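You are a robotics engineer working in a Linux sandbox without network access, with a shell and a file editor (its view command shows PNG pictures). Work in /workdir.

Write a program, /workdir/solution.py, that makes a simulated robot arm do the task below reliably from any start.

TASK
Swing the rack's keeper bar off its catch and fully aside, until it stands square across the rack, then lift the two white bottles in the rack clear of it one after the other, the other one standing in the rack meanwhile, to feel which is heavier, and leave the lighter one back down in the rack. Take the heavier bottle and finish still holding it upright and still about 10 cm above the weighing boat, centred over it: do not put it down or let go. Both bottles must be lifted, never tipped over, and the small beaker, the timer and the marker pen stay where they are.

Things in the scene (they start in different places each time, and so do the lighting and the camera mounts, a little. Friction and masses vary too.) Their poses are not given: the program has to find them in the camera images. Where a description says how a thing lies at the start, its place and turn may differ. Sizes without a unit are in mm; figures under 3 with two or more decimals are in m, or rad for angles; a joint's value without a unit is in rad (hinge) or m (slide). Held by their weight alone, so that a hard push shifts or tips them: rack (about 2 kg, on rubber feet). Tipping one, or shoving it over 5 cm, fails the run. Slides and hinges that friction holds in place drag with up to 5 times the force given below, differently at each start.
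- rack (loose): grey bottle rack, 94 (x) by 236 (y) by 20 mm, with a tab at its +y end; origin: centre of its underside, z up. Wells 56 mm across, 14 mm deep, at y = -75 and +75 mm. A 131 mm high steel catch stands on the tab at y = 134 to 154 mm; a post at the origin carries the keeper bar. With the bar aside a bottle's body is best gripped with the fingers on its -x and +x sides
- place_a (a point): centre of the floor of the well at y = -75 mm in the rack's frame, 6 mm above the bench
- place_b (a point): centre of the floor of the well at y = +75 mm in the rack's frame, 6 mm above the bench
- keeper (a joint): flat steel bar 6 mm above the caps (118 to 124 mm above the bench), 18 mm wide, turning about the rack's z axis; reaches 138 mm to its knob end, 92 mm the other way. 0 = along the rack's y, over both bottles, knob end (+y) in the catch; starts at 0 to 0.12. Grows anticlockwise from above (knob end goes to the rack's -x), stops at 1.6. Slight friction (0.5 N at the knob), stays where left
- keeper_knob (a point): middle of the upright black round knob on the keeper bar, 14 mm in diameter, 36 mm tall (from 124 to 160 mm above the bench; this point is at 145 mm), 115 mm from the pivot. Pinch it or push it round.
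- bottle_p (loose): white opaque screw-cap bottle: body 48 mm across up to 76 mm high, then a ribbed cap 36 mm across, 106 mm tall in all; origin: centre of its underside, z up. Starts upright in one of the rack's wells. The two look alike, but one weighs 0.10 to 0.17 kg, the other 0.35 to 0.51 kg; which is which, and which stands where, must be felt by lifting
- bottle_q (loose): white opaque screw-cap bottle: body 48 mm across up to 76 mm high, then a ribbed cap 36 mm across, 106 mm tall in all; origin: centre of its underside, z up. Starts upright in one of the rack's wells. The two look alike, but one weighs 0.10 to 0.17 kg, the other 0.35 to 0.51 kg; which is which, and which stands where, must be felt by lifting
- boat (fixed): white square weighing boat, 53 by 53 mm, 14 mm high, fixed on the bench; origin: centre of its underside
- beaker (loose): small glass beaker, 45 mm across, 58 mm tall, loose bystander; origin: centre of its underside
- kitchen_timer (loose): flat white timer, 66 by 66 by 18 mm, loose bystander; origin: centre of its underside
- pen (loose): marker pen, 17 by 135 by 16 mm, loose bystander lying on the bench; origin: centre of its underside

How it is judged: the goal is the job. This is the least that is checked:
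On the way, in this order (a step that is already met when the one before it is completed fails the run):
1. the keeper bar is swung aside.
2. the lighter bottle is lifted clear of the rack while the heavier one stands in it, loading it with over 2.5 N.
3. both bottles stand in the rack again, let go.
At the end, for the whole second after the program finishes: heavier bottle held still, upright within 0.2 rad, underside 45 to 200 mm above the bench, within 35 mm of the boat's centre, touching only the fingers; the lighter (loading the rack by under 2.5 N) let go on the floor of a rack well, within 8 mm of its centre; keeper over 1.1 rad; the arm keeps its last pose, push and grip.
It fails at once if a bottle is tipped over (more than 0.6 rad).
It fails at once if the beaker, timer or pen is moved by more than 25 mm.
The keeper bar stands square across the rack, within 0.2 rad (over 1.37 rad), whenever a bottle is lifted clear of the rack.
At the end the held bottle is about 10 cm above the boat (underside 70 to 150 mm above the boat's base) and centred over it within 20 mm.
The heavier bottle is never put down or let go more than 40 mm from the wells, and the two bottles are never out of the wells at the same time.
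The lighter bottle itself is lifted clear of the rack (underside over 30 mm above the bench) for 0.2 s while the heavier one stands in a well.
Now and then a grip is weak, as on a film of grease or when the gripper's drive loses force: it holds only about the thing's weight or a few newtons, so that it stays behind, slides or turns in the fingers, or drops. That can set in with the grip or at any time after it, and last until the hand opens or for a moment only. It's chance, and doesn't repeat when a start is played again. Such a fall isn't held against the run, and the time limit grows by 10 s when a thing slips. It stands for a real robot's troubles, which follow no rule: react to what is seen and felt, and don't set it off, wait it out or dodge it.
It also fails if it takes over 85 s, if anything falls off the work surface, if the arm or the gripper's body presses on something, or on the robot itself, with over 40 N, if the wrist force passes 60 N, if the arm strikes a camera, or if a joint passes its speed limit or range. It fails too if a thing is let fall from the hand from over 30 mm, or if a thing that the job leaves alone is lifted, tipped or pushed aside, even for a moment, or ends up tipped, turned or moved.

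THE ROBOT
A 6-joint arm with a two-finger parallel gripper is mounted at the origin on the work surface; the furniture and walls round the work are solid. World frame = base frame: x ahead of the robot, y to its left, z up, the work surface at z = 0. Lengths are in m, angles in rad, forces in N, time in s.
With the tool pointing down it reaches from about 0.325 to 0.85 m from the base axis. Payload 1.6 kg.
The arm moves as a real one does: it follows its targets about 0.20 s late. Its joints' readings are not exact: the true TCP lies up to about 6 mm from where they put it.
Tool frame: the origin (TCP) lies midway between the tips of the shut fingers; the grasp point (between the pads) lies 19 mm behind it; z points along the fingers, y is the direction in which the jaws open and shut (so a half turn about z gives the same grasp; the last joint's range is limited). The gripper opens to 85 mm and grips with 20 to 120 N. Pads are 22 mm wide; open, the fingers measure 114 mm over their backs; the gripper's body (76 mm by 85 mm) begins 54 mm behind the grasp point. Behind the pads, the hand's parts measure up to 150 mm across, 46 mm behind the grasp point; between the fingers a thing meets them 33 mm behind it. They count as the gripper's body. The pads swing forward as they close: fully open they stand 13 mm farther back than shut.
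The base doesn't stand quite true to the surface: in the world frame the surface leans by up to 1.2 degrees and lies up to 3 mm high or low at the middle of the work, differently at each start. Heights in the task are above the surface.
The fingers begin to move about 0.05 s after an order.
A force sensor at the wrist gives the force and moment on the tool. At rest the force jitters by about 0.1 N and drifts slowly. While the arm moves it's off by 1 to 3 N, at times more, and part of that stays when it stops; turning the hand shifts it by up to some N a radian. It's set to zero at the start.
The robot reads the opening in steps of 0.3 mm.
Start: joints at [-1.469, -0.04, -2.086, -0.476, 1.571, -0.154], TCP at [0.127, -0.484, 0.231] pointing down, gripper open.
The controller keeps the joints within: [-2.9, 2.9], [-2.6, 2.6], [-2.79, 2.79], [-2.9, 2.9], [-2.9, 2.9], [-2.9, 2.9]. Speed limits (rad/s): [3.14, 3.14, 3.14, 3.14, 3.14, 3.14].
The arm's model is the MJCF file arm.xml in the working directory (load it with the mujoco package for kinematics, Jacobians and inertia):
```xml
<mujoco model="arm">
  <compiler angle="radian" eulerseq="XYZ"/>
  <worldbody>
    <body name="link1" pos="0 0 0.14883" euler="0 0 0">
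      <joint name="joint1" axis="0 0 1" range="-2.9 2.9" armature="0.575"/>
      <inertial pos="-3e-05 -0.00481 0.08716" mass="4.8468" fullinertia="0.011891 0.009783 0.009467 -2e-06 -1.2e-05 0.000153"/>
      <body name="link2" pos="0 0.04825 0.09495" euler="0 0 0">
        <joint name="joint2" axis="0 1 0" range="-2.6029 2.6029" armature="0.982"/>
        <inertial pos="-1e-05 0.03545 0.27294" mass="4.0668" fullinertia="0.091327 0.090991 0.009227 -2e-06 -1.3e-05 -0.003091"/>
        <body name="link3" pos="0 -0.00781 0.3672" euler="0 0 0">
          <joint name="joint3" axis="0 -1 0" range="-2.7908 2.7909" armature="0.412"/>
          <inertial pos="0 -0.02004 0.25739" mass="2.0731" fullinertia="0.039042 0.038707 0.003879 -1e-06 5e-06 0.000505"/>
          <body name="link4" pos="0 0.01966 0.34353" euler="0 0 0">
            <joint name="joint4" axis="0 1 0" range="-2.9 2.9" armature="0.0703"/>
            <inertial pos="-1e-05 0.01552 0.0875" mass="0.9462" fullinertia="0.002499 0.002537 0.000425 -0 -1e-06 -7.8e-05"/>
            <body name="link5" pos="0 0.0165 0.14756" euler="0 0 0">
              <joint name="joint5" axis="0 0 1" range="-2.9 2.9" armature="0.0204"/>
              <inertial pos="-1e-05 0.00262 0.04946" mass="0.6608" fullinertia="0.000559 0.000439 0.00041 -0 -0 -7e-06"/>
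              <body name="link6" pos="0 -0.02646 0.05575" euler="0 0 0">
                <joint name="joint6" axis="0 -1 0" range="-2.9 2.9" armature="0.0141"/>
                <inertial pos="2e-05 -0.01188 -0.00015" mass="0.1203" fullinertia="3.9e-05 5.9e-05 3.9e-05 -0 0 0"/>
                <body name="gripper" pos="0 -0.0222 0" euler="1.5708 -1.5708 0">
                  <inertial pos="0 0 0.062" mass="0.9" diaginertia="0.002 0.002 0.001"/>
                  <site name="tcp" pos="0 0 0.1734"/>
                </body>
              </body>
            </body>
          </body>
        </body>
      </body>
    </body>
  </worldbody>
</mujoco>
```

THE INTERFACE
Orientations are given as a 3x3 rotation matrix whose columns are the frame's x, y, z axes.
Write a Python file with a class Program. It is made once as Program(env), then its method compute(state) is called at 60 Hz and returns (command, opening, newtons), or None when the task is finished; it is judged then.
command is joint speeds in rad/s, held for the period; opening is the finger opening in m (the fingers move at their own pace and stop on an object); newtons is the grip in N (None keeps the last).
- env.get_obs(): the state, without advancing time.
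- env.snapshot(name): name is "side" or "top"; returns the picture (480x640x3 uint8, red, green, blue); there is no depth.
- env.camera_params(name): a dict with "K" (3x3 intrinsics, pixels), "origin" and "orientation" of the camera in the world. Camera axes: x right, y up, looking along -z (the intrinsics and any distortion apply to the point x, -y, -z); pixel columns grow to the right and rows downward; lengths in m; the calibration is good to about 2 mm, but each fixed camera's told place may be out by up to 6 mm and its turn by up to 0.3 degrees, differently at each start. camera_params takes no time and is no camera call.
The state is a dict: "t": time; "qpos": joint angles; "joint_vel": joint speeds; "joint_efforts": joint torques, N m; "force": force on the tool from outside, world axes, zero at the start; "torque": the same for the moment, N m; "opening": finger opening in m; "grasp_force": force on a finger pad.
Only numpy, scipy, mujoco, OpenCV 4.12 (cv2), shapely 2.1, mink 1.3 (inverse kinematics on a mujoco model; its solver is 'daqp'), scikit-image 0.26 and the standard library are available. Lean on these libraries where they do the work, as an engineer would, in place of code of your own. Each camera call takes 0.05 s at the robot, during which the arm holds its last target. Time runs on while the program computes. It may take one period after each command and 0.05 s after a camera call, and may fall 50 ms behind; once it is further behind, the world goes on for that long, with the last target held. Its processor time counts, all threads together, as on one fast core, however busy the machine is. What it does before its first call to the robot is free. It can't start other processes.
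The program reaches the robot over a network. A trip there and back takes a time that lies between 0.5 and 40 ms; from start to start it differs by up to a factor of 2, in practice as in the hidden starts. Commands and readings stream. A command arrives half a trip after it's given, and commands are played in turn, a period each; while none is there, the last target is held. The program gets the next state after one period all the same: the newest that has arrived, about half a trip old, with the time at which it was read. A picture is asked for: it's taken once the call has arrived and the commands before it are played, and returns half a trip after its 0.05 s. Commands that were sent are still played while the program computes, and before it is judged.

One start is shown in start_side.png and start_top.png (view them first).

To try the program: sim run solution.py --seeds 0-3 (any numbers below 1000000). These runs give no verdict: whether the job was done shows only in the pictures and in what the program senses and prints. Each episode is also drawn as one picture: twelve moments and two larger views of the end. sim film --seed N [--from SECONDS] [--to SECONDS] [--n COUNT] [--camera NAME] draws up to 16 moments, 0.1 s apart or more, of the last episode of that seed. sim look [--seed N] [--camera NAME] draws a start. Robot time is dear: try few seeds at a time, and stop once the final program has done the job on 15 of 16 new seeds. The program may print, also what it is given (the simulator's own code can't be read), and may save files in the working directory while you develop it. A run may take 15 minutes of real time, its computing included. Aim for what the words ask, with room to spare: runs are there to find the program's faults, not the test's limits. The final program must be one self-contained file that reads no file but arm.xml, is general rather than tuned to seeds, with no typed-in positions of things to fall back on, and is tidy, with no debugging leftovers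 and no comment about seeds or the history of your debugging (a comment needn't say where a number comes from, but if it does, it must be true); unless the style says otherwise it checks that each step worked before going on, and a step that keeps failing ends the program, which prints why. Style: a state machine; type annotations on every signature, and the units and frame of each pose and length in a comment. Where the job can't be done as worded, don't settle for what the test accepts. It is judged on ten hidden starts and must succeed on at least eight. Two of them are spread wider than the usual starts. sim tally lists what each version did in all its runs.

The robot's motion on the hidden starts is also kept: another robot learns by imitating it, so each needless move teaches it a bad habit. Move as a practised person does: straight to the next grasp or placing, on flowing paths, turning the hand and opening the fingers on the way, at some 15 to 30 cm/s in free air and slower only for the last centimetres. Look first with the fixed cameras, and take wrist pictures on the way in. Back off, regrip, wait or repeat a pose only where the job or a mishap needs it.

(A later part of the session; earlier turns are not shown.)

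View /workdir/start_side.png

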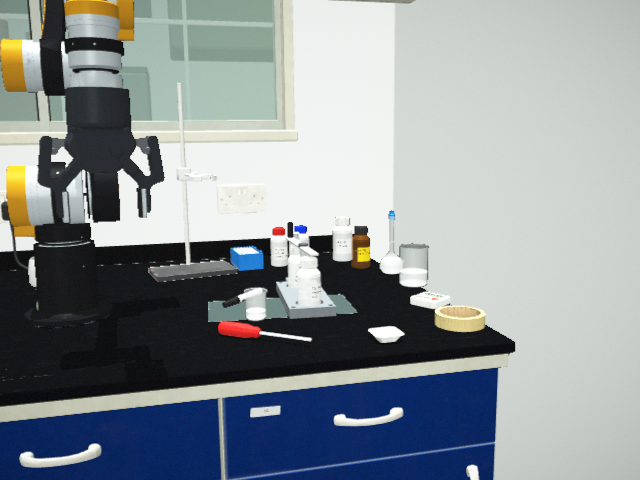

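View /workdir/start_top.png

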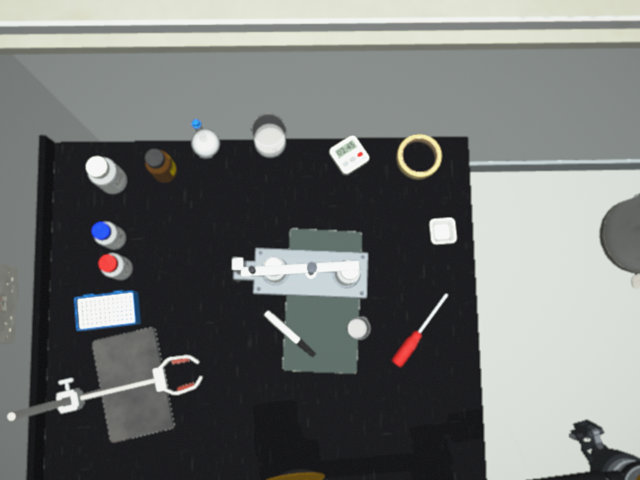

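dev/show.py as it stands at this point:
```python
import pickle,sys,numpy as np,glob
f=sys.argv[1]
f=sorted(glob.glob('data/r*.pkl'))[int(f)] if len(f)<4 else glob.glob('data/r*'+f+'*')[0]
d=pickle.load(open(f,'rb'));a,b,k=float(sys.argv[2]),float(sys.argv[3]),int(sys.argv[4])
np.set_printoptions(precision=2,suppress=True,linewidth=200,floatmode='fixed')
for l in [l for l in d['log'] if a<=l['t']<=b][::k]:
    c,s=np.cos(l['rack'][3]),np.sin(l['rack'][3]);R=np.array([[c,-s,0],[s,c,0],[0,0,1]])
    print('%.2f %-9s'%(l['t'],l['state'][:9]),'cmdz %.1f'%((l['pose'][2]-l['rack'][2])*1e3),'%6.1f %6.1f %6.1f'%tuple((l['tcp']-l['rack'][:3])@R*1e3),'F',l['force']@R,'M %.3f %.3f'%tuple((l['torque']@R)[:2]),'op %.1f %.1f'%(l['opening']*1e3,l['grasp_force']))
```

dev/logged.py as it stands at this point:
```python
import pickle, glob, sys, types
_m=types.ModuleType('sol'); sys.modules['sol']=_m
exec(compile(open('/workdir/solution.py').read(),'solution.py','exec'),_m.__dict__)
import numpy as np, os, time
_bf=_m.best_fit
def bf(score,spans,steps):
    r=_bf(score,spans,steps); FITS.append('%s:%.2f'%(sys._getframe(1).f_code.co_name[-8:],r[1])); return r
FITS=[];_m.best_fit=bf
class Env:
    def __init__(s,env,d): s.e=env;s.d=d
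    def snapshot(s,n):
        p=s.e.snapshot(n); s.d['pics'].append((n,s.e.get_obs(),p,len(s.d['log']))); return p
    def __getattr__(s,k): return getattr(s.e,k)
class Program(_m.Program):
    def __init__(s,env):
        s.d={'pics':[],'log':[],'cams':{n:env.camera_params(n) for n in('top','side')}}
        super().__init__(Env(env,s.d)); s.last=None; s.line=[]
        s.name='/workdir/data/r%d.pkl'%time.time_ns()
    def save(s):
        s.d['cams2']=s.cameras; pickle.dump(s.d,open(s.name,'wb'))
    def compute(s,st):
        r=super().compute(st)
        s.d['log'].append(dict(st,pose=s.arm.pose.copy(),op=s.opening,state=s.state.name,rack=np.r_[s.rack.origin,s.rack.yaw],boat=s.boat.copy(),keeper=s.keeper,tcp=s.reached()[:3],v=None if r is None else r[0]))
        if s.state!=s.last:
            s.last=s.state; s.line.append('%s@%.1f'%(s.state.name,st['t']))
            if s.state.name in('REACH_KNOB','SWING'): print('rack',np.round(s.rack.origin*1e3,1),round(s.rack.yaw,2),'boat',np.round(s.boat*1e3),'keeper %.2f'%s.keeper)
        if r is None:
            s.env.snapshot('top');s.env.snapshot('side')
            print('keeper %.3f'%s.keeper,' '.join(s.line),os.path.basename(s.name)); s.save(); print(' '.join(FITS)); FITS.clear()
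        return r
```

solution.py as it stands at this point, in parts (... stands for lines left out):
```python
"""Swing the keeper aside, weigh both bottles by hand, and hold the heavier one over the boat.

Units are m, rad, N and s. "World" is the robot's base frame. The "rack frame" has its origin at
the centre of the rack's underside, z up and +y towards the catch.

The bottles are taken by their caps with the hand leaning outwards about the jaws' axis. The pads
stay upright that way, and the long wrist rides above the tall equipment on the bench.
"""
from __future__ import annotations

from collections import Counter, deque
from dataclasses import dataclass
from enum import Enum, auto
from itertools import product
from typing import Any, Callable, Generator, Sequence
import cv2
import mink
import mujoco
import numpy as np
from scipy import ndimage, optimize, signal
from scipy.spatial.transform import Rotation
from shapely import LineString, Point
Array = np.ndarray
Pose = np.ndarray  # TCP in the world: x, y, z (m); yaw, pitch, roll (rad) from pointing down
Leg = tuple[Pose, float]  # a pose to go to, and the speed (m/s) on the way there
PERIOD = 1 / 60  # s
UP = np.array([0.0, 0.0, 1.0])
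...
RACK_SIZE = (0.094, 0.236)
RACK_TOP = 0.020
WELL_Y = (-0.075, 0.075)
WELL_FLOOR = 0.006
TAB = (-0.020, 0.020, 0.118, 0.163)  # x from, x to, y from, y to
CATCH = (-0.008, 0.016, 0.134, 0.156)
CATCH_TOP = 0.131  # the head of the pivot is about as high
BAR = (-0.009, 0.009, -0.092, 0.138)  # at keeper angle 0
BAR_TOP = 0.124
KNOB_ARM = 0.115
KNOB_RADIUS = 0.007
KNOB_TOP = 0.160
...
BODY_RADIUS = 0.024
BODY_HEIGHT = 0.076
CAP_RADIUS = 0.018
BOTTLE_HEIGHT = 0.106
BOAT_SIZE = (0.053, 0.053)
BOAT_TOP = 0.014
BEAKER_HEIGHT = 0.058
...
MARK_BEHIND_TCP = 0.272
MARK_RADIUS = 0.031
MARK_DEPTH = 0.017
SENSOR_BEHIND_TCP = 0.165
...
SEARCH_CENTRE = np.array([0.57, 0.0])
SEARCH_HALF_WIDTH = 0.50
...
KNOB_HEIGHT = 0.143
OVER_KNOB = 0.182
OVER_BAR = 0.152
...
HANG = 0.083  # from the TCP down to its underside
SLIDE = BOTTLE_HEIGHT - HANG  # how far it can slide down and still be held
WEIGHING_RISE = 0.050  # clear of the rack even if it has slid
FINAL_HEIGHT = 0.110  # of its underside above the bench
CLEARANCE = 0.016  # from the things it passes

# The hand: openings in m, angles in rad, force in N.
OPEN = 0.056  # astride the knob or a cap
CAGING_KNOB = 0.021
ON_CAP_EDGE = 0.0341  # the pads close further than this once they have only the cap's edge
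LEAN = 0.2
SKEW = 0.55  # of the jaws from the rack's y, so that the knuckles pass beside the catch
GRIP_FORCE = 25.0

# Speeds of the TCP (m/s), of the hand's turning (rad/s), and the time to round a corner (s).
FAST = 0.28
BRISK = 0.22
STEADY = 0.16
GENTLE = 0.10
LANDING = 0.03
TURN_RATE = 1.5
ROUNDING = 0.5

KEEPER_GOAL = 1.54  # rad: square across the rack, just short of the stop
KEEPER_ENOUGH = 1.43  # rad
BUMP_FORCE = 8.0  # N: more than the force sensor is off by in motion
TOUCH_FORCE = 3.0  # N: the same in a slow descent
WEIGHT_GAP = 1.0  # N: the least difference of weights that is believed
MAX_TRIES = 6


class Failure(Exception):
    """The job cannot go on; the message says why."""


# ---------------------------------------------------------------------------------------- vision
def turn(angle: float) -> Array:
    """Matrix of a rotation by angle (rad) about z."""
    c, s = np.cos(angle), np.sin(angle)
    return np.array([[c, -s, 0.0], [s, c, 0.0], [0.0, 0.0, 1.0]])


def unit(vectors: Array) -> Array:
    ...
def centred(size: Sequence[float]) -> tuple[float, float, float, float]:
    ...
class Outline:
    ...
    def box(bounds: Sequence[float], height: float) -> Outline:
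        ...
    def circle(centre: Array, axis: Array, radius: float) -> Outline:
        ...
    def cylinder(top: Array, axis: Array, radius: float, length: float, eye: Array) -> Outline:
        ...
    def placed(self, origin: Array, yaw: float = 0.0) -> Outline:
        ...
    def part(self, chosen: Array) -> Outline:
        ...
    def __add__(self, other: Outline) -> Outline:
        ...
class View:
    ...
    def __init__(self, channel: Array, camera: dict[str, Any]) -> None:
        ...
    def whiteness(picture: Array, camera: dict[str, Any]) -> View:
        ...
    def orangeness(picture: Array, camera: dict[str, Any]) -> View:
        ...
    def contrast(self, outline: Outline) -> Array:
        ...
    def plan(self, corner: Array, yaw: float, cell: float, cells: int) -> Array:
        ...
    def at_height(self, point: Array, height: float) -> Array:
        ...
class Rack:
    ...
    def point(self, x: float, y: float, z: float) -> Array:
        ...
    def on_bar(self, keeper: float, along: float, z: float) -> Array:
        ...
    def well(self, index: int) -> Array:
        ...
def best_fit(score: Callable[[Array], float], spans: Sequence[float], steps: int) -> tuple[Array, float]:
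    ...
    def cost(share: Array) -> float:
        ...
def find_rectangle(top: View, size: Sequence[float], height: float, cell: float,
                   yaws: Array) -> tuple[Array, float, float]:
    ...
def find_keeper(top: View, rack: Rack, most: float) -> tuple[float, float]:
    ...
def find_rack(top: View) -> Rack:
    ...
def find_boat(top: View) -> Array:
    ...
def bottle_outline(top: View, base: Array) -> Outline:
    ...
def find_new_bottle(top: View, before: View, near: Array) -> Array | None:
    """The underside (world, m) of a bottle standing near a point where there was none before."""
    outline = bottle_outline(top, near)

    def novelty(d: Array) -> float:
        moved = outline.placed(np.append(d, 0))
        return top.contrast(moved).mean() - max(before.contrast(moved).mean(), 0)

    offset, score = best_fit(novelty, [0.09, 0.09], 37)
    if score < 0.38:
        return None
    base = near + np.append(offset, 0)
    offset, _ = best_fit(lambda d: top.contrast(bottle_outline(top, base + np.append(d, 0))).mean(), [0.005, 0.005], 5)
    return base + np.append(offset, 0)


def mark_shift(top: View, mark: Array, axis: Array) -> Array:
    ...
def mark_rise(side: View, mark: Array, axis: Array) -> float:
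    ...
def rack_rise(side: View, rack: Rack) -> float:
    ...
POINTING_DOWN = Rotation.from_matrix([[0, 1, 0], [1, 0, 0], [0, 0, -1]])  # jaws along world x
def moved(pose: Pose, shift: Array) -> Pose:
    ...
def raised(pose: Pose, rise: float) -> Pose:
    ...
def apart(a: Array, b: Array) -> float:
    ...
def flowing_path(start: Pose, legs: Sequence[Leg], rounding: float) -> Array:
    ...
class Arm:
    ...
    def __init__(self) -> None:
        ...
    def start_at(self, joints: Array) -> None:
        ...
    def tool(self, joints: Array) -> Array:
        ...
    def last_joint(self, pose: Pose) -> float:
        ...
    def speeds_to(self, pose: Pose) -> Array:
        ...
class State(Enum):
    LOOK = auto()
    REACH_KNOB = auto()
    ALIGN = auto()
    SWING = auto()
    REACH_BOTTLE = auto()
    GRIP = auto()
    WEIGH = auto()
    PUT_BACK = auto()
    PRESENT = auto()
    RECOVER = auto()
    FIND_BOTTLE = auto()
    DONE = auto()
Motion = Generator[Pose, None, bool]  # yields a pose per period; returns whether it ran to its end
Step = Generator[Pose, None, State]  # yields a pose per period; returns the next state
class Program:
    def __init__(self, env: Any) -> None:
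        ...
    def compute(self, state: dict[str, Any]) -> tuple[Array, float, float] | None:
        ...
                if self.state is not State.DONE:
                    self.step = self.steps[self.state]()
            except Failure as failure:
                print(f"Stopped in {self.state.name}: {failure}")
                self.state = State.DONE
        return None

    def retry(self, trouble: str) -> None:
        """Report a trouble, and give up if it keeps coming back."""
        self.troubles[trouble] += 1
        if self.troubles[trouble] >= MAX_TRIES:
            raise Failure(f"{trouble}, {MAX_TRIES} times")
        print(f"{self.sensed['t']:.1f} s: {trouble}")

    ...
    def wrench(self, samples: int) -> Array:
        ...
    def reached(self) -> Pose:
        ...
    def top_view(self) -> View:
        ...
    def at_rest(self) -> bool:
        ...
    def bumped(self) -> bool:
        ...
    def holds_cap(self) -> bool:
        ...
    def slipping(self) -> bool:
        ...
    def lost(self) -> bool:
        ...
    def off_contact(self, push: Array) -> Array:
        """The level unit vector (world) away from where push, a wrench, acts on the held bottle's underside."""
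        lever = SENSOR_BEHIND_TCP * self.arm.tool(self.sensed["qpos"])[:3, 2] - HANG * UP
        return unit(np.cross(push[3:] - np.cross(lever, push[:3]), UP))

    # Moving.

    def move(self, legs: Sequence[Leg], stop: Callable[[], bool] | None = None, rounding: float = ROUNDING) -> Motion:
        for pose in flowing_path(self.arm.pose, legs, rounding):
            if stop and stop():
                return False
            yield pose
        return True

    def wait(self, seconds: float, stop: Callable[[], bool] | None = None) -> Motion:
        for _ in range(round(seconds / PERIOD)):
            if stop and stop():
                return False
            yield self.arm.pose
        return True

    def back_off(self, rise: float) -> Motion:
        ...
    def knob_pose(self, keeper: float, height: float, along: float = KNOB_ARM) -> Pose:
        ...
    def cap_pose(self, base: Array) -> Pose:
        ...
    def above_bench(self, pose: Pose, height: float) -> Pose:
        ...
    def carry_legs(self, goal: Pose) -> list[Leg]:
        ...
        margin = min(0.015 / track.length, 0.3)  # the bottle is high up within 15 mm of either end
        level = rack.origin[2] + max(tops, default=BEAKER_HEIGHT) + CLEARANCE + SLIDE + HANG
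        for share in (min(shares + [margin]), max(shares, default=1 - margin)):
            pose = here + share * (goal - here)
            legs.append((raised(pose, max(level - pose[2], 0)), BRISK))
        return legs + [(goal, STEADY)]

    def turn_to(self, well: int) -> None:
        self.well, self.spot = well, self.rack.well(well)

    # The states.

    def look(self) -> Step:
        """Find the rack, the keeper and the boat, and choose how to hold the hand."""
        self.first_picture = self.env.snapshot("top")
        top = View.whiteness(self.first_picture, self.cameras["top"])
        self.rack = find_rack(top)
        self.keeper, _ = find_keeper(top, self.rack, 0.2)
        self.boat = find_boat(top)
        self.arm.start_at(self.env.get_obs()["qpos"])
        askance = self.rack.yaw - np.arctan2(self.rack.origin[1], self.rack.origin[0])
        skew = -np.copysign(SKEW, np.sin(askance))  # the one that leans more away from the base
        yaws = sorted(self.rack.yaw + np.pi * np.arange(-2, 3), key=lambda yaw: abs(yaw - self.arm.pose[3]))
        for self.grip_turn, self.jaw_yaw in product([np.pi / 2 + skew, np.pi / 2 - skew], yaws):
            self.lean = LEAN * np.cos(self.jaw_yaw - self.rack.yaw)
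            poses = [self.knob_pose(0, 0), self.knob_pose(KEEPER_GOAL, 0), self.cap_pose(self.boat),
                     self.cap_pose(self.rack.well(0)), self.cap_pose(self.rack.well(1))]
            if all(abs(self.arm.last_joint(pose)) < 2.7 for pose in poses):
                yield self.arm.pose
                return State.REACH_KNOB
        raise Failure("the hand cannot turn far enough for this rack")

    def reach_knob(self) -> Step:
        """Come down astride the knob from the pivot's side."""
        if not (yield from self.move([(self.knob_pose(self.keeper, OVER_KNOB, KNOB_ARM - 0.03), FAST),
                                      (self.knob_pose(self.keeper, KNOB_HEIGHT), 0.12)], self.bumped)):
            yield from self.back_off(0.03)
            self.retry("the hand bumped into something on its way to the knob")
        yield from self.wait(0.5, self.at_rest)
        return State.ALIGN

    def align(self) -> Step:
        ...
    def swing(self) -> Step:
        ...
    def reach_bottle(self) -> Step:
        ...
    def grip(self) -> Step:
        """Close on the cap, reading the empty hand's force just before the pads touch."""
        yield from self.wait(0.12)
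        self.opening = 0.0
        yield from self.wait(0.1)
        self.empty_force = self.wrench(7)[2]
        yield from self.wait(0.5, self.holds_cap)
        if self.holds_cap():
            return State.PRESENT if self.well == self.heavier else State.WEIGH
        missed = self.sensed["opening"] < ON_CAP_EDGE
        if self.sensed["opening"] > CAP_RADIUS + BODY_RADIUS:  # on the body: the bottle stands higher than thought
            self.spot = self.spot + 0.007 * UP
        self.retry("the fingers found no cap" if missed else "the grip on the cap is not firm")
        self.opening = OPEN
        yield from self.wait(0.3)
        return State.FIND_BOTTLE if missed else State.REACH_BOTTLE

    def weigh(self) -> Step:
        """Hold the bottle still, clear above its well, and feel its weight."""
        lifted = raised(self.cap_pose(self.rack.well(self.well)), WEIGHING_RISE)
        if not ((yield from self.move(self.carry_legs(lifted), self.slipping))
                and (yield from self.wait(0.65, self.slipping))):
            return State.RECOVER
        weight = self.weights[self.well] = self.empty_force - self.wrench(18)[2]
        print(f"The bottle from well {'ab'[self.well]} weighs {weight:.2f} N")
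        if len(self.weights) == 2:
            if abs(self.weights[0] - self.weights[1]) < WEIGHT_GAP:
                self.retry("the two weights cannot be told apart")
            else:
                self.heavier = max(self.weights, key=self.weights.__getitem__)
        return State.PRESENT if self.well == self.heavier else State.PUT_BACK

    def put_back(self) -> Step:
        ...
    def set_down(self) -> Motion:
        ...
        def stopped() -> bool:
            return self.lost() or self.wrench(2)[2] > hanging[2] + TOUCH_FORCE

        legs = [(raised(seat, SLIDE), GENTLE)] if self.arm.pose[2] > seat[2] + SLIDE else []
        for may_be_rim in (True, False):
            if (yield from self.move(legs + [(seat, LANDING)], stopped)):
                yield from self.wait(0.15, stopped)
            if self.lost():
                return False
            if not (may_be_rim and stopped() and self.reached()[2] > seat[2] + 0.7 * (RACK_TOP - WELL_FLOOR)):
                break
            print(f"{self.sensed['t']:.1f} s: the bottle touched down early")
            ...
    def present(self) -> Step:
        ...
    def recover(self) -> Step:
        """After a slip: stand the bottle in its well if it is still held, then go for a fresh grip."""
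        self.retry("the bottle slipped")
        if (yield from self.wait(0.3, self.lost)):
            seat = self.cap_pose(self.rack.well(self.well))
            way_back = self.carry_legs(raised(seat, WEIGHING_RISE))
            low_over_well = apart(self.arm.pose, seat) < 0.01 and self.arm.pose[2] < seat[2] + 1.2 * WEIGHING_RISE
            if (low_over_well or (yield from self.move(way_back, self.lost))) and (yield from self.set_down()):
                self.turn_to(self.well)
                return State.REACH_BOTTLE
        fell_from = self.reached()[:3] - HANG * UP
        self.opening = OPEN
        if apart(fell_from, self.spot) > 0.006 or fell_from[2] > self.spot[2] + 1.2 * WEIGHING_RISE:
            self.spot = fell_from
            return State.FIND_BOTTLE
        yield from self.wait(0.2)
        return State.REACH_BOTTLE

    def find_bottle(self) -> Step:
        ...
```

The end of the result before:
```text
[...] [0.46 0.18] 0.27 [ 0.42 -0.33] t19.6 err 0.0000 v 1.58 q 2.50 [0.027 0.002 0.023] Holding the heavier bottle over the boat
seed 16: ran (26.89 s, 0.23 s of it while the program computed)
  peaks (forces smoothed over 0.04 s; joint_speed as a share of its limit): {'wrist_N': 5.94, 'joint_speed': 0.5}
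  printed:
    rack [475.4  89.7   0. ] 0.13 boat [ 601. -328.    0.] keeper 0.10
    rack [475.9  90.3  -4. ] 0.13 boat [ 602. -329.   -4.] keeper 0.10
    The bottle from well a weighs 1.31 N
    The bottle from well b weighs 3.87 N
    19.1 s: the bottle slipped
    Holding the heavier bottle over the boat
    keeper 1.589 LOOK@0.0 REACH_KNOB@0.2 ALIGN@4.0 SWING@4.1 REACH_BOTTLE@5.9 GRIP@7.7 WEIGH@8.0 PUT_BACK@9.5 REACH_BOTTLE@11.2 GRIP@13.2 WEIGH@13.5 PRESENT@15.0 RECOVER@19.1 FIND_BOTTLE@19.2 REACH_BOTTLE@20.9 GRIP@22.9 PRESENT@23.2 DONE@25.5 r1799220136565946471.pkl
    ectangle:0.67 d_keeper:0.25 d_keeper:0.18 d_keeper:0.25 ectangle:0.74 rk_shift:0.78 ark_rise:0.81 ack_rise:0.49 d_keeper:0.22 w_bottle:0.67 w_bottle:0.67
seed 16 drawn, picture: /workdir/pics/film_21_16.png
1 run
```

```bash
cd /workdir; sed -i 's/if score < 0.38:/if score < 0.42:/' solution.py; cat > dev/v6.py <<'E'
import sys;sys.path.insert(0,'/workdir')
from solution import *
import pickle,glob
fs=sorted(glob.glob('data/r*.pkl'))[8:];ims=[];arm=Arm()
for f in fs:
    d=pickle.load(open(f,'rb'));L=d['log'];C=d['cams2']
    if L[-2]['state']!='PRESENT': continue
    r=Rack(L[-1]['rack'][:3],L[-1]['rack'][3]);boat=L[-1]['boat'];top,side=d['pics'][-2][2],d['pics'][-1][2]
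    T=arm.tool(d['pics'][-1][1]['qpos']);ax=-T[:3,2];mark=L[-1]['tcp']+.272*ax
    sh=mark_shift(View.orangeness(top,C['top']),mark,ax)
    v=View.whiteness(top,C['top']);r0=find_rack(v)
    print(f[-10:],'hand-boat',((L[-1]['tcp']+sh-boat)*1e3).round(1),'rack moved',((v.at_height(r0.origin+[0,0,.02],r.origin[2]+.02)-r.origin)[:2]*1e3).round(1),'keeper %.3f'%find_keeper(v,r,1.66)[0])
    vs=View.whiteness(side,C['side']);P=lambda p:(lambda u:u[:2]/u[2])(vs.to_pixels@(p-vs.origin))
    c=P(boat+[0,0,.1]);im=cv2.resize(cv2.getRectSubPix(side,(70,140),tuple(c)),None,fx=4,fy=4,interpolation=cv2.INTER_CUBIC)
    for z in(0,.07,.11,.15): cv2.circle(im,tuple(((P(boat+[0,0,z])-c+[35,70])*4).astype(int)),2,(255,0,0),-1)
    ims.append(im)
A=np.hstack(ims[:6])
d=pickle.load(open(glob.glob('data/r*6856520*')[0],'rb'));L=d['log'];t=np.array([l['t'] for l in L]);x=np.array([l['tcp'] for l in L])
sp=np.linalg.norm(x[6:]-x[:-6],axis=1)/(t[6:]-t[:-6]);B=np.full((400,A.shape[1],3),255,np.uint8)
for y,c,k in((sp,(255,0,0),1000),(x[3:-3,2],(0,0,255),1000)): cv2.polylines(B,[np.c_[t[3:-3]*70,390-y*k].astype(np.int32)],False,c)
B[390::-100]=128
cv2.imwrite('dev/m.png',np.vstack([A,B])[...,::-1])
E
python dev/v6.py
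```

View /workdir/dev/m.png

```text
527310.pkl hand-boat [ -0.2  -2.2 192.9] rack moved [0.1 0.4] keeper 1.518
470569.pkl hand-boat [  0.6  -1.5 193.1] rack moved [ 0.5 -0.4] keeper 1.564
474874.pkl hand-boat [ -0.3  -1.2 193. ] rack moved [-0.1 -0.1] keeper 1.534
856520.pkl hand-boat [  0.4  -4.6 192.8] rack moved [ 0.1 -0.2] keeper 1.541
492022.pkl hand-boat [ -1.8  -5.3 191.9] rack moved [-0.1 -0.4] keeper 1.544
946471.pkl hand-boat [  2.6  -4.  193.2] rack moved [ 0.2 -0.4] keeper 1.559
```

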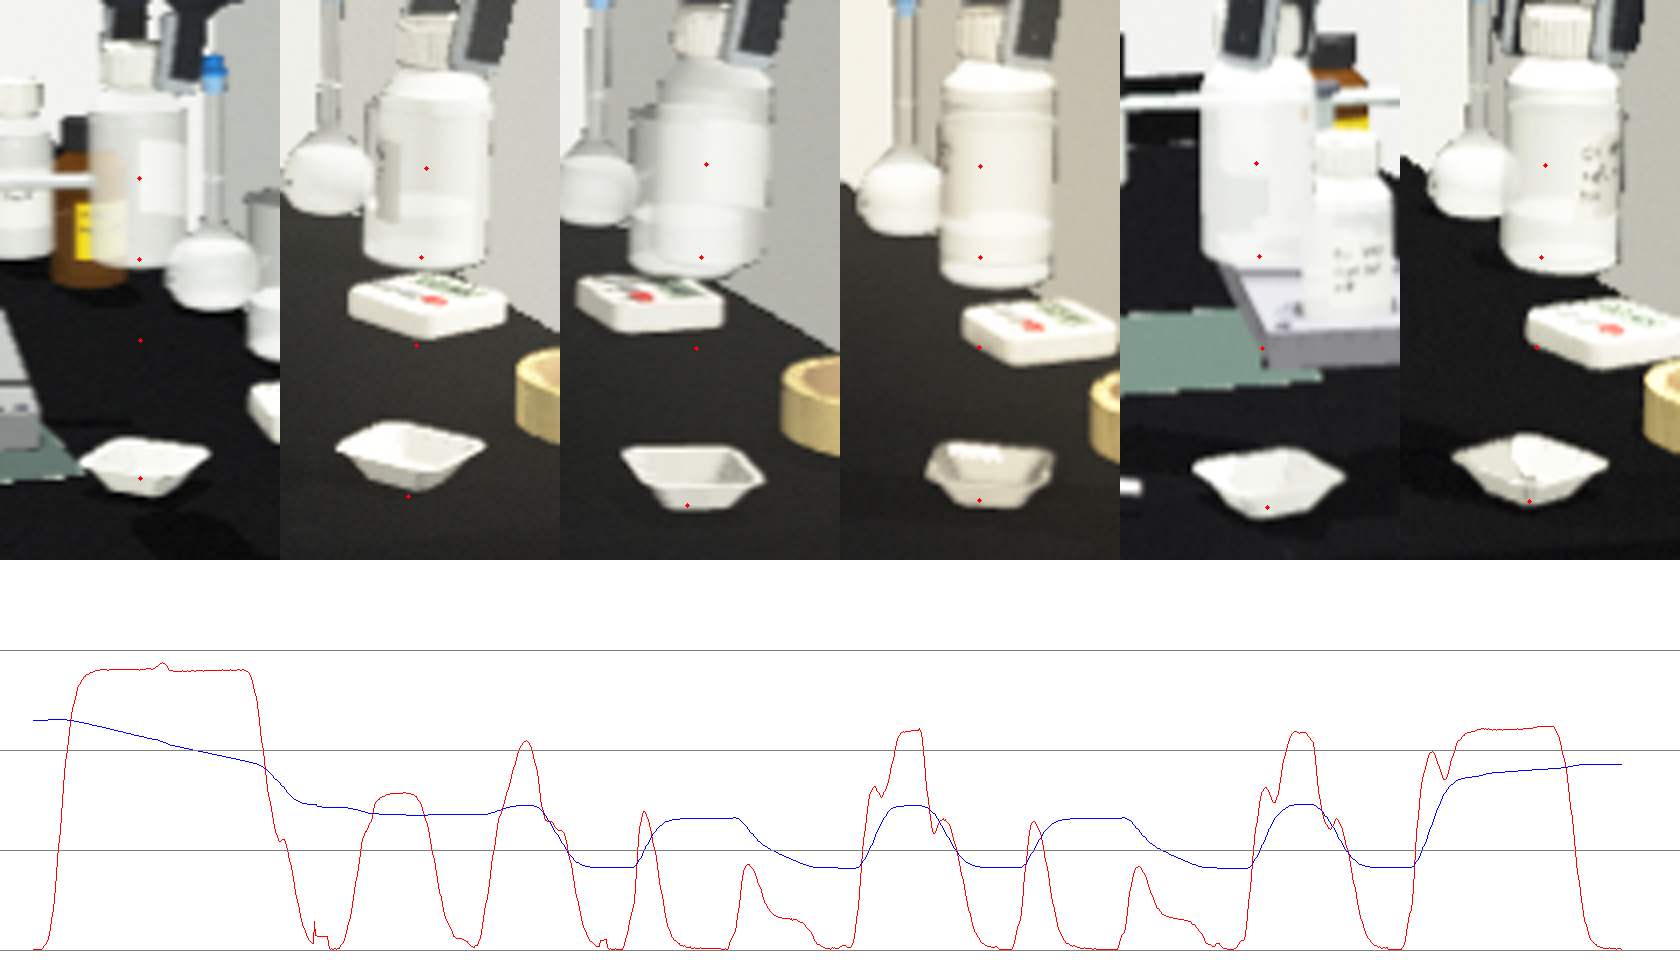

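```bash
cd /workdir; python - <<'E'
s=open('solution.py').read()
a=s.index("    def look(self)");b=s.index("    def reach_knob(self)")
s=s[:a]+'''    def look(self) -> Step:
        """Find the rack, the keeper and the boat."""
        self.first_picture = self.env.snapshot("top")
        top = View.whiteness(self.first_picture, self.cameras["top"])
        self.rack = find_rack(top)
        self.keeper, _ = find_keeper(top, self.rack, 0.2)
        self.boat = find_boat(top)
        self.arm.start_at(self.env.get_obs()["qpos"])
        self.choose_hold()
        yield self.arm.pose
        return State.REACH_KNOB

'''+s[b:]
s=s.replace('''    def turn_to(self, well: int) -> None:
''','''    def choose_hold(self) -> None:
        """Hold the hand leaning most away from the base and turned least, as far as the last joint allows."""
        bearing = np.arctan2(self.rack.origin[1], self.rack.origin[0])
        outward_skew = np.copysign(SKEW, np.sin(bearing - self.rack.yaw))
        yaws = sorted(self.rack.yaw + np.pi * np.arange(-2, 3), key=lambda yaw: abs(yaw - self.arm.pose[3]))
        for skew, yaw in product([outward_skew, -outward_skew], yaws):
            self.jaw_yaw, self.grip_turn, self.lean = yaw, np.pi / 2 + skew, LEAN * np.cos(yaw - self.rack.yaw)
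            poses = [self.knob_pose(0, 0), self.knob_pose(KEEPER_GOAL, 0), self.cap_pose(self.boat),
                     self.cap_pose(self.rack.well(0)), self.cap_pose(self.rack.well(1))]
            if all(abs(self.arm.last_joint(pose)) < LAST_JOINT_RANGE for pose in poses):
                return
        raise Failure("the hand cannot turn far enough for this rack")

    def turn_to(self, well: int) -> None:
        """Work next on the bottle that stands in this well."""
''')
s=s.replace("GRIP_FORCE = 25.0\n","LAST_JOINT_RANGE = 2.7  # either way, keeping clear of its limit\nGRIP_FORCE = 25.0\n")
s=s.replace("MAX_TRIES = 6\n","MAX_TRIES = 3\nMAX_WEAK_GRIPS = 7\n")
s=s.replace("def retry(self, trouble: str) -> None:","def retry(self, trouble: str, limit: int = MAX_TRIES) -> None:").replace('''>= MAX_TRIES:
            raise Failure(f"{trouble}, {MAX_TRIES} times")''','''>= limit:
            raise Failure(f"{trouble}, {limit} times")''')
s=s.replace('self.retry("the bottle slipped")','self.retry("the bottle slipped", MAX_WEAK_GRIPS)')
a=s.index('        missed = self.sensed["opening"]');b=s.index("    def weigh(self)")
s=s[:a]+'''        width, self.opening = self.sensed["opening"], OPEN
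        yield from self.wait(0.3)
        if width < ON_CAP_EDGE:
            self.retry("the fingers found no cap")
            return State.FIND_BOTTLE
        if width > CAP_RADIUS + BODY_RADIUS:  # on the body: the bottle stands higher than thought
            self.spot = self.spot + 0.007 * UP
        self.retry("the grip on the cap is not firm", MAX_WEAK_GRIPS)
        return State.REACH_BOTTLE

'''+s[b:]
s=s.replace('''            if self.lost():
                return False
''','''            if self.lost():
                self.opening = OPEN
                yield from self.back_off(0.005)
                return False
''')
s=s.replace('''        if (yield from self.wait(0.3, self.lost)):''','''        if self.opening < OPEN and (yield from self.wait(0.3, self.lost)):''')
s=s.replace("        yield from self.wait(0.3, self.lost)","XX") if False else s
for name,doc in [("at_rest","Whether the arm has all but stopped."),("bumped","Whether something has just begun to push the hand up."),("holds_cap","Whether the pads press firmly on something as wide as a cap."),("slipping","Whether the held cap is about to leave the pads, or the grip has gone slack."),("lost","Whether the fingers have closed past where the cap was.")]:
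    s=s.replace(f"    def {name}(self) -> bool:\n",f'    def {name}(self) -> bool:\n        """{doc}"""\n')
s=s.replace('rounding: float = ROUNDING) -> Motion:\n','rounding: float = ROUNDING) -> Motion:\n        """Follow the legs, unless stop says so first."""\n')
s=s.replace('seconds: float, stop: Callable[[], bool] | None = None) -> Motion:\n','seconds: float, stop: Callable[[], bool] | None = None) -> Motion:\n        """Hold the target, unless stop says so first."""\n')
s=s.replace("    return np.array([[c, -s","    return np.array([[c, -s")
s=s.replace("Units are m, rad, N and s. \"World\"","Units are m, rad, N and s throughout. \"World\"").replace(''' is the robot's base frame. The "rack frame" has its origin at
the centre of the rack's underside, z up and +y towards the catch.''',''' is the robot's base frame. The "rack frame" has
its origin at the centre of the rack's underside, z up and +y towards the catch.''')
open('solution.py','w').write(s)
E
python dev/kin.py | cut -c1-90; awk 'length>120' solution.py; sed -n '/^class Program/,$p' solution.py; sim run solution.py --seeds 1000-1003
```

```text
[0.46 0.16] 0.79 [ 0.68 -0.26] t19.2 err 0.0000 v 1.60 q 2.50 [0.023 0.005 0.03 ] Holding 
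[0.45 0.1 ] 0.92 [ 0.66 -0.17] t18.2 err 0.0000 v 1.61 q 2.49 [0.025 0.013 0.042] Holding 
[0.46 0.15] -0.74 [ 0.51 -0.29] t19.1 err 0.0001 v 1.56 q 2.51 [0.014 0.024 0.037] Holding
[0.46 0.19] 0.09 [ 0.64 -0.24] t22.0 err 0.0000 v 1.56 q 2.50 [ 0.031 -0.     0.022] Holdi
[0.48 0.19] -0.76 [ 0.55 -0.32] t22.4 err 0.0001 v 1.54 q 2.59 [0.012 0.052 0.051] Holding
[0.46 0.18] 0.27 [ 0.42 -0.33] t19.6 err 0.0000 v 1.58 q 2.50 [0.027 0.002 0.023] Holding 
class Program:
    def __init__(self, env: Any) -> None:
        cv2.setNumThreads(1)
        self.env = env
        self.arm = Arm()
        self.cameras = {name: dict(env.camera_params(name)) for name in ("top", "side")}
        self.steps: dict[State, Callable[[], Step]] = {
            State.LOOK: self.look, State.REACH_KNOB: self.reach_knob, State.ALIGN: self.align,
            State.SWING: self.swing, State.REACH_BOTTLE: self.reach_bottle, State.GRIP: self.grip,
            State.WEIGH: self.weigh, State.PUT_BACK: self.put_back, State.PRESENT: self.present,
            State.RECOVER: self.recover, State.FIND_BOTTLE: self.find_bottle}
        self.state = State.LOOK
        self.step = self.look()
        self.troubles: Counter[str] = Counter()

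        # What is sensed and ordered.
        self.sensed: dict[str, Any] = {}
        self.wrenches: deque[Array] = deque(maxlen=30)  # the latest forces (N) and moments (N m), world axes
        self.weak_for = 0.0  # s for which the pads have not been pressing properly
        self.sag = np.zeros(3)  # world, m: the TCP as read at rest, less its target
        self.opening = OPEN  # m

        # What is known of the scene.
        self.first_picture = np.zeros((0, 0, 3), np.uint8)
        self.rack = Rack(np.zeros(3), 0.0)
        self.boat = np.zeros(3)  # world, m
        self.keeper = 0.0  # rad
        self.weights: dict[int, float] = {}  # N, by well
        self.heavier: int | None = None  # its well

        # The bottle being worked on.
        self.well = 0  # an index into WELL_Y
        self.spot = np.zeros(3)  # world, m: where its underside stands or last stood
        self.empty_force = 0.0  # N, upwards: the reading with nothing in the hand

        # How the hand is held (rad).
        self.jaw_yaw = 0.0  # world: the jaws along the rack's x
        self.lean = 0.0  # roll that leans the wrist from the knob towards the pivot
        self.grip_turn = 0.0  # from jaw_yaw to the jaws at the bottles

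    def compute(self, state: dict[str, Any]) -> tuple[Array, float, float] | None:
        self.sensed = state
        self.wrenches.append(np.append(state["force"], state["torque"]))
        self.weak_for = self.weak_for + PERIOD if state["grasp_force"] < GRIP_FORCE / 2 else 0.0
        while self.state is not State.DONE:
            try:
                return self.arm.speeds_to(next(self.step)), self.opening, GRIP_FORCE
            except StopIteration as finished:
                self.state = finished.value
                if self.state is not State.DONE:
                    self.step = self.steps[self.state]()
            except Failure as failure:
                print(f"Stopped in {self.state.name}: {failure}")
                self.state = State.DONE
        return None

    def retry(self, trouble: str, limit: int = MAX_TRIES) -> None:
        """Report a trouble, and give up if it keeps coming back."""
        self.troubles[trouble] += 1
        if self.troubles[trouble] >= limit:
            raise Failure(f"{trouble}, {limit} times")
        print(f"{self.sensed['t']:.1f} s: {trouble}")

    # Sensing.

    def wrench(self, samples: int) -> Array:
        """The mean of the latest forces (N) and moments (N m) at the wrist, in world axes."""
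        return np.mean(list(self.wrenches)[-samples:], axis=0)

    def reached(self) -> Pose:
        """The pose that the lagging arm has really got to."""
        return np.append(self.arm.tool(self.sensed["qpos"])[:3, 3] - self.sag, self.arm.pose[3:])

    def top_view(self) -> View:
        return View.whiteness(self.env.snapshot("top"), self.cameras["top"])

    def at_rest(self) -> bool:
        """Whether the arm has all but stopped."""
        return np.abs(self.sensed["joint_vel"]).max() < 0.012

    def bumped(self) -> bool:
        """Whether something has just begun to push the hand up."""
        return self.wrench(2)[2] > self.wrench(30)[2] + BUMP_FORCE

    def holds_cap(self) -> bool:
        """Whether the pads press firmly on something as wide as a cap."""
        return ON_CAP_EDGE < self.sensed["opening"] < 2 * CAP_RADIUS + 0.003 and self.weak_for == 0

    def slipping(self) -> bool:
        """Whether the held cap is about to leave the pads, or the grip has gone slack."""
        return self.sensed["opening"] < ON_CAP_EDGE or self.weak_for > 0.2

    def lost(self) -> bool:
        """Whether the fingers have closed past where the cap was."""
        return self.sensed["opening"] < 2 * CAP_RADIUS - 0.008

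    def off_contact(self, push: Array) -> Array:
        """The level unit vector (world) away from where push, a wrench, acts on the held bottle's underside."""
        lever = SENSOR_BEHIND_TCP * self.arm.tool(self.sensed["qpos"])[:3, 2] - HANG * UP
        return unit(np.cross(push[3:] - np.cross(lever, push[:3]), UP))

    # Moving.

    def move(self, legs: Sequence[Leg], stop: Callable[[], bool] | None = None, rounding: float = ROUNDING) -> Motion:
        """Follow the legs, unless stop says so first."""
        for pose in flowing_path(self.arm.pose, legs, rounding):
            if stop and stop():
                return False
            yield pose
        return True

    def wait(self, seconds: float, stop: Callable[[], bool] | None = None) -> Motion:
        """Hold the target, unless stop says so first."""
        for _ in range(round(seconds / PERIOD)):
            if stop and stop():
                return False
            yield self.arm.pose
        return True

    def back_off(self, rise: float) -> Motion:
        """Take the target back at once to rise (m) above where the arm has got to."""
        return (yield from self.move([(raised(self.reached(), rise), FAST)], rounding=0.05))

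    def knob_pose(self, keeper: float, height: float, along: float = KNOB_ARM) -> Pose:
        """The jaws astride the bar at a keeper angle (rad); height above the bench, along from the pivot (m)."""
        return np.array([*self.rack.on_bar(keeper, along, height), self.jaw_yaw + keeper, 0.0, self.lean])

    def cap_pose(self, base: Array) -> Pose:
        """The jaws on the cap of an upright bottle whose underside is at base (world, m)."""
        return np.array([*(base + HANG * UP), self.jaw_yaw + self.grip_turn, 0.0, self.lean])

    def above_bench(self, pose: Pose, height: float) -> Pose:
        """The pose with its TCP at a height (m) above the bench."""
        return raised(pose, self.rack.origin[2] + height - pose[2])

    def carry_legs(self, goal: Pose) -> list[Leg]:
        """The held bottle's way to goal: up out of its well, then straight, over whatever is in between."""
        rack, here = self.rack, self.arm.pose
        if apart(here, goal) < 0.01:
            return [(goal, STEADY)]
        legs = []
        if here[2] < self.cap_pose(self.spot)[2] + WEIGHING_RISE / 2:
            here = raised(self.cap_pose(self.spot), WEIGHING_RISE)
            legs.append((here, GENTLE))
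        track = LineString([here[:2], goal[:2]])
        things = [  # a shape in plan (world), the radius around it, and its height above the bench (m)
            (LineString([rack.on_bar(self.keeper, end, 0)[:2] for end in BAR[2:]]), BAR[1], CATCH_TOP),
            (Point(rack.on_bar(self.keeper, KNOB_ARM, 0)[:2]), KNOB_RADIUS, KNOB_TOP),
            (Point(rack.point(0, np.mean(CATCH[2:]), 0)[:2]), CATCH[1], CATCH_TOP),
            (Point(rack.well(1 - self.well)[:2]), BODY_RADIUS, WELL_FLOOR + BOTTLE_HEIGHT)]
        shares, tops = [], []
        for shape, radius, height in things:
            crossing = track.intersection(shape.buffer(radius + BODY_RADIUS + CLEARANCE))
            if not crossing.is_empty:
                shares += [track.project(Point(end), normalized=True) for end in crossing.coords]
                tops.append(height)
        margin = min(0.015 / track.length, 0.3)  # the bottle is high up within 15 mm of either end
        level = rack.origin[2] + max(tops, default=BEAKER_HEIGHT) + CLEARANCE + SLIDE + HANG
        for share in (min(shares + [margin]), max(shares, default=1 - margin)):
            pose = here + share * (goal - here)
            legs.append((raised(pose, max(level - pose[2], 0)), BRISK))
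        return legs + [(goal, STEADY)]

    def choose_hold(self) -> None:
        """Hold the hand leaning most away from the base and turned least, as far as the last joint allows."""
        bearing = np.arctan2(self.rack.origin[1], self.rack.origin[0])
        outward_skew = np.copysign(SKEW, np.sin(bearing - self.rack.yaw))
        yaws = sorted(self.rack.yaw + np.pi * np.arange(-2, 3), key=lambda yaw: abs(yaw - self.arm.pose[3]))
        for skew, yaw in product([outward_skew, -outward_skew], yaws):
            self.jaw_yaw, self.grip_turn, self.lean = yaw, np.pi / 2 + skew, LEAN * np.cos(yaw - self.rack.yaw)
            poses = [self.knob_pose(0, 0), self.knob_pose(KEEPER_GOAL, 0), self.cap_pose(self.boat),
                     self.cap_pose(self.rack.well(0)), self.cap_pose(self.rack.well(1))]
            if all(abs(self.arm.last_joint(pose)) < LAST_JOINT_RANGE for pose in poses):
                return
        raise Failure("the hand cannot turn far enough for this rack")

    def turn_to(self, well: int) -> None:
        """Work next on the bottle that stands in this well."""
        self.well, self.spot = well, self.rack.well(well)

    # The states.

    def look(self) -> Step:
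        """Find the rack, the keeper and the boat."""
        self.first_picture = self.env.snapshot("top")
        top = View.whiteness(self.first_picture, self.cameras["top"])
        self.rack = find_rack(top)
        self.keeper, _ = find_keeper(top, self.rack, 0.2)
        self.boat = find_boat(top)
        self.arm.start_at(self.env.get_obs()["qpos"])
        self.choose_hold()
        yield self.arm.pose
        return State.REACH_KNOB

    def reach_knob(self) -> Step:
        """Come down astride the knob from the pivot's side."""
        if not (yield from self.move([(self.knob_pose(self.keeper, OVER_KNOB, KNOB_ARM - 0.03), FAST),
                                      (self.knob_pose(self.keeper, KNOB_HEIGHT), 0.12)], self.bumped)):
            yield from self.back_off(0.03)
            self.retry("the hand bumped into something on its way to the knob")
        yield from self.wait(0.5, self.at_rest)
        return State.ALIGN

    def align(self) -> Step:
        """Cancel the errors of cameras and joints by seeing the wrist next to the rack."""
        top, side = self.env.snapshot("top"), self.env.snapshot("side")
        tool = self.arm.tool(self.env.get_obs()["qpos"])
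        self.sag = tool[:3, 3] - self.arm.pose[:3]
        axis = -tool[:3, 2]
        mark = self.arm.pose[:3] + MARK_BEHIND_TCP * axis
        shift = mark_shift(View.orangeness(top, self.cameras["top"]), mark, axis)
        rise = mark_rise(View.orangeness(side, self.cameras["side"]), mark, axis)
        self.cameras["top"]["origin"] = self.cameras["top"]["origin"] - shift
        self.cameras["side"]["origin"] = self.cameras["side"]["origin"] - rise * UP
        self.rack.origin = self.rack.origin - shift
        bench = self.rack.origin[2] + rack_rise(View.whiteness(side, self.cameras["side"]), self.rack)
        view = View.whiteness(top, self.cameras["top"])
        self.rack.origin = view.at_height(self.rack.origin, bench)
        self.boat = view.at_height(self.boat - shift, bench)
        yield self.arm.pose
        knob = self.knob_pose(self.keeper, KNOB_HEIGHT)
        return State.SWING if np.linalg.norm(knob[:3] - self.arm.pose[:3]) < 0.025 else State.REACH_KNOB

    def swing(self) -> Step:
        """Walk the knob round between loosely closed fingers, which cannot drag the rack along."""
        play = (CAGING_KNOB / 2 - KNOB_RADIUS) / KNOB_ARM  # rad by which the knob trails the hand
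        angles = np.linspace(min(self.keeper + 0.2, KEEPER_GOAL), KEEPER_GOAL + play, 20)
        legs = [(self.knob_pose(angle, KNOB_HEIGHT), STEADY if angle < KEEPER_GOAL - 0.1 else GENTLE)
                for angle in angles]
        for tick, pose in enumerate(flowing_path(self.arm.pose, legs, ROUNDING)):
            if tick * PERIOD > ROUNDING:  # by now the fingers are centred on the knob's circle
                self.opening = CAGING_KNOB
            yield pose
        yield from self.wait(0.15)
        self.keeper, contrast = find_keeper(self.top_view(), self.rack, 1.66)
        self.opening = OPEN
        if contrast < 0.06:
            raise Failure("the keeper bar is not to be seen")
        if self.keeper < KEEPER_ENOUGH:
            self.retry("the keeper is not square across the rack")
            yield from self.move([(self.knob_pose(KEEPER_GOAL, OVER_KNOB), STEADY)])
            return State.REACH_KNOB
        self.turn_to(min((0, 1), key=lambda well: apart(self.rack.well(well), self.boat)))
        return State.REACH_BOTTLE

    def reach_bottle(self) -> Step:
        """Come down astride the bottle's cap."""
        here, goal = self.arm.pose, self.cap_pose(self.spot)
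        over = self.above_bench(goal, OVER_BAR)
        if apart(here, goal) < 0.01:
            legs = []
        elif apart(here, self.knob_pose(self.keeper, 0)) < 0.02:
            legs = [(self.knob_pose(KEEPER_GOAL, OVER_BAR, KNOB_ARM - 0.04), STEADY), (over, BRISK)]
        elif here[2] < over[2]:
            legs = [(self.above_bench(here, OVER_BAR), BRISK), (over, BRISK)]
        else:
            legs = [(self.above_bench(goal, OVER_KNOB), BRISK)]
        if legs:
            legs.append((raised(goal, 0.02), STEADY))
        if not (yield from self.move(legs + [(goal, GENTLE)], self.bumped)):
            yield from self.back_off(0.01)
            self.retry("the hand bumped into something on its way to the bottle")
            return State.FIND_BOTTLE
        return State.GRIP

    def grip(self) -> Step:
        """Close on the cap, reading the empty hand's force just before the pads touch."""
        yield from self.wait(0.12)
        self.opening = 0.0
        yield from self.wait(0.1)
        self.empty_force = self.wrench(7)[2]
        yield from self.wait(0.5, self.holds_cap)
        if self.holds_cap():
            return State.PRESENT if self.well == self.heavier else State.WEIGH
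        width, self.opening = self.sensed["opening"], OPEN
        yield from self.wait(0.3)
        if width < ON_CAP_EDGE:
            self.retry("the fingers found no cap")
            return State.FIND_BOTTLE
        if width > CAP_RADIUS + BODY_RADIUS:  # on the body: the bottle stands higher than thought
            self.spot = self.spot + 0.007 * UP
        self.retry("the grip on the cap is not firm", MAX_WEAK_GRIPS)
        return State.REACH_BOTTLE

    def weigh(self) -> Step:
        """Hold the bottle still, clear above its well, and feel its weight."""
        lifted = raised(self.cap_pose(self.rack.well(self.well)), WEIGHING_RISE)
        if not ((yield from self.move(self.carry_legs(lifted), self.slipping))
                and (yield from self.wait(0.65, self.slipping))):
            return State.RECOVER
        weight = self.weights[self.well] = self.empty_force - self.wrench(18)[2]
        print(f"The bottle from well {'ab'[self.well]} weighs {weight:.2f} N")
        if len(self.weights) == 2:
            if abs(self.weights[0] - self.weights[1]) < WEIGHT_GAP:
                self.retry("the two weights cannot be told apart")
            else:
                self.heavier = max(self.weights, key=self.weights.__getitem__)
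        return State.PRESENT if self.well == self.heavier else State.PUT_BACK

    def put_back(self) -> Step:
        """Stand the bottle in its well and turn to the other one."""
        if not (yield from self.set_down()):
            return State.RECOVER
        self.turn_to(1 - self.well)
        return State.REACH_BOTTLE

    def set_down(self) -> Motion:
        """Lower the bottle from above its well until it stands, and let go; False if it is lost first.

        A touch high above the floor is either a bottle that has slid in the fingers or the well's
        rim. A small step away from the point of contact gets off the rim and is harmless otherwise.
        """
        seat = raised(self.cap_pose(self.rack.well(self.well)), -0.0005)
        hanging = self.wrench(12)

        def stopped() -> bool:
            return self.lost() or self.wrench(2)[2] > hanging[2] + TOUCH_FORCE

        legs = [(raised(seat, SLIDE), GENTLE)] if self.arm.pose[2] > seat[2] + SLIDE else []
        for may_be_rim in (True, False):
            if (yield from self.move(legs + [(seat, LANDING)], stopped)):
                yield from self.wait(0.15, stopped)
            if self.lost():
                self.opening = OPEN
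                yield from self.back_off(0.005)
                return False
            if not (may_be_rim and stopped() and self.reached()[2] > seat[2] + 0.7 * (RACK_TOP - WELL_FLOOR)):
                break
            print(f"{self.sensed['t']:.1f} s: the bottle touched down early")
            yield from self.back_off(0.006)
            yield from self.wait(0.2)
            step = 0.004 * self.off_contact(max(self.wrenches, key=lambda wrench: wrench[2]) - hanging)
            yield from self.move([(moved(self.arm.pose, step), LANDING)], rounding=0.3)
            yield from self.wait(0.6, lambda: not stopped())
            seat, legs = moved(seat, step), []
        self.opening = OPEN
        if stopped():
            yield from self.back_off(0.0)
        yield from self.wait(0.1)
        return True

    def present(self) -> Step:
        """Carry the heavier bottle over the boat and come to rest there."""
        goal = self.cap_pose(self.boat + FINAL_HEIGHT * UP)
        if not ((yield from self.move(self.carry_legs(goal), self.slipping))
                and (yield from self.wait(0.6, self.slipping))):
            return State.RECOVER
        print("Holding the heavier bottle over the boat")
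        return State.DONE

    def recover(self) -> Step:
        """After a slip: stand the bottle in its well if it is still held, then go for a fresh grip."""
        self.retry("the bottle slipped", MAX_WEAK_GRIPS)
        if self.opening < OPEN and (yield from self.wait(0.3, self.lost)):
            seat = self.cap_pose(self.rack.well(self.well))
            way_back = self.carry_legs(raised(seat, WEIGHING_RISE))
            low_over_well = apart(self.arm.pose, seat) < 0.01 and self.arm.pose[2] < seat[2] + 1.2 * WEIGHING_RISE
            if (low_over_well or (yield from self.move(way_back, self.lost))) and (yield from self.set_down()):
                self.turn_to(self.well)
                return State.REACH_BOTTLE
        fell_from = self.reached()[:3] - HANG * UP
        self.opening = OPEN
        if apart(fell_from, self.spot) > 0.006 or fell_from[2] > self.spot[2] + 1.2 * WEIGHING_RISE:
            self.spot = fell_from
            return State.FIND_BOTTLE
        yield from self.wait(0.2)
        return State.REACH_BOTTLE

    def find_bottle(self) -> Step:
        """Take the hand out of the top camera's way and see where the bottle stands now."""
        here = self.arm.pose
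        high = self.above_bench(here, max(OVER_KNOB + 0.01, here[2] - self.rack.origin[2]))
        aside = np.append(turn(-0.14 / np.linalg.norm(here[:2])) @ high[:3], high[3:])
        yield from self.move([(high, BRISK), (aside, BRISK)])
        yield from self.wait(0.2)
        top, well = self.top_view(), self.rack.well(self.well)
        before = View.whiteness(self.first_picture, self.cameras["top"])
        base = find_new_bottle(top, before, np.append(self.spot[:2], self.rack.origin[2]))
        if base is not None and min(apart(base, self.rack.well(index)) for index in (0, 1)) > 0.015:
            self.spot = base
        elif apart(self.spot, well) < 0.05:
            self.spot = well
        else:
            raise Failure("the fallen bottle is not to be seen standing upright")
        return State.REACH_BOTTLE
seed 1000: ran (20.02 s, 0.15 s of it while the program computed)
  peaks (forces smoothed over 0.04 s; joint_speed as a share of its limit): {'wrist_N': 5.06, 'joint_speed': 0.5}
  printed:
    The bottle from well a weighs 1.49 N
    The bottle from well b weighs 3.86 N
    Holding the heavier bottle over the boat
seed 1001: ran (19.04 s, 0.13 s of it while the program computed)
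  peaks (forces smoothed over 0.04 s; joint_speed as a share of its limit): {'wrist_N': 5.4, 'joint_speed': 0.5}
  printed:
    The bottle from well a weighs 1.38 N
    The bottle from well b weighs 4.36 N
    Holding the heavier bottle over the boat
seed 1002: ran (22.98 s, 0.14 s of it while the program computed)
  peaks (forces smoothed over 0.04 s; joint_speed as a share of its limit): {'wrist_N': 6.09, 'joint_speed': 0.5}
  printed:
    The bottle from well a weighs 4.44 N
    The bottle from well b weighs 1.80 N
    Holding the heavier bottle over the boat
seed 1003: ran (22.63 s, 0.11 s of it while the program computed)
  peaks (forces smoothed over 0.04 s; joint_speed as a share of its limit): {'wrist_N': 5.4, 'joint_speed': 0.52}
  printed:
    The bottle from well a weighs 1.08 N
    14.2 s: the bottle slipped
    The bottle from well b weighs 4.03 N
    Holding the heavier bottle over the boat
seed 1000 drawn, picture: /workdir/pics/film_25_1000.png
seed 1001 drawn, picture: /workdir/pics/film_25_1001.png
seed 1002 drawn, picture: /workdir/pics/film_25_1002.png
seed 1003 drawn, picture: /workdir/pics/film_25_1003.png
4 run
```

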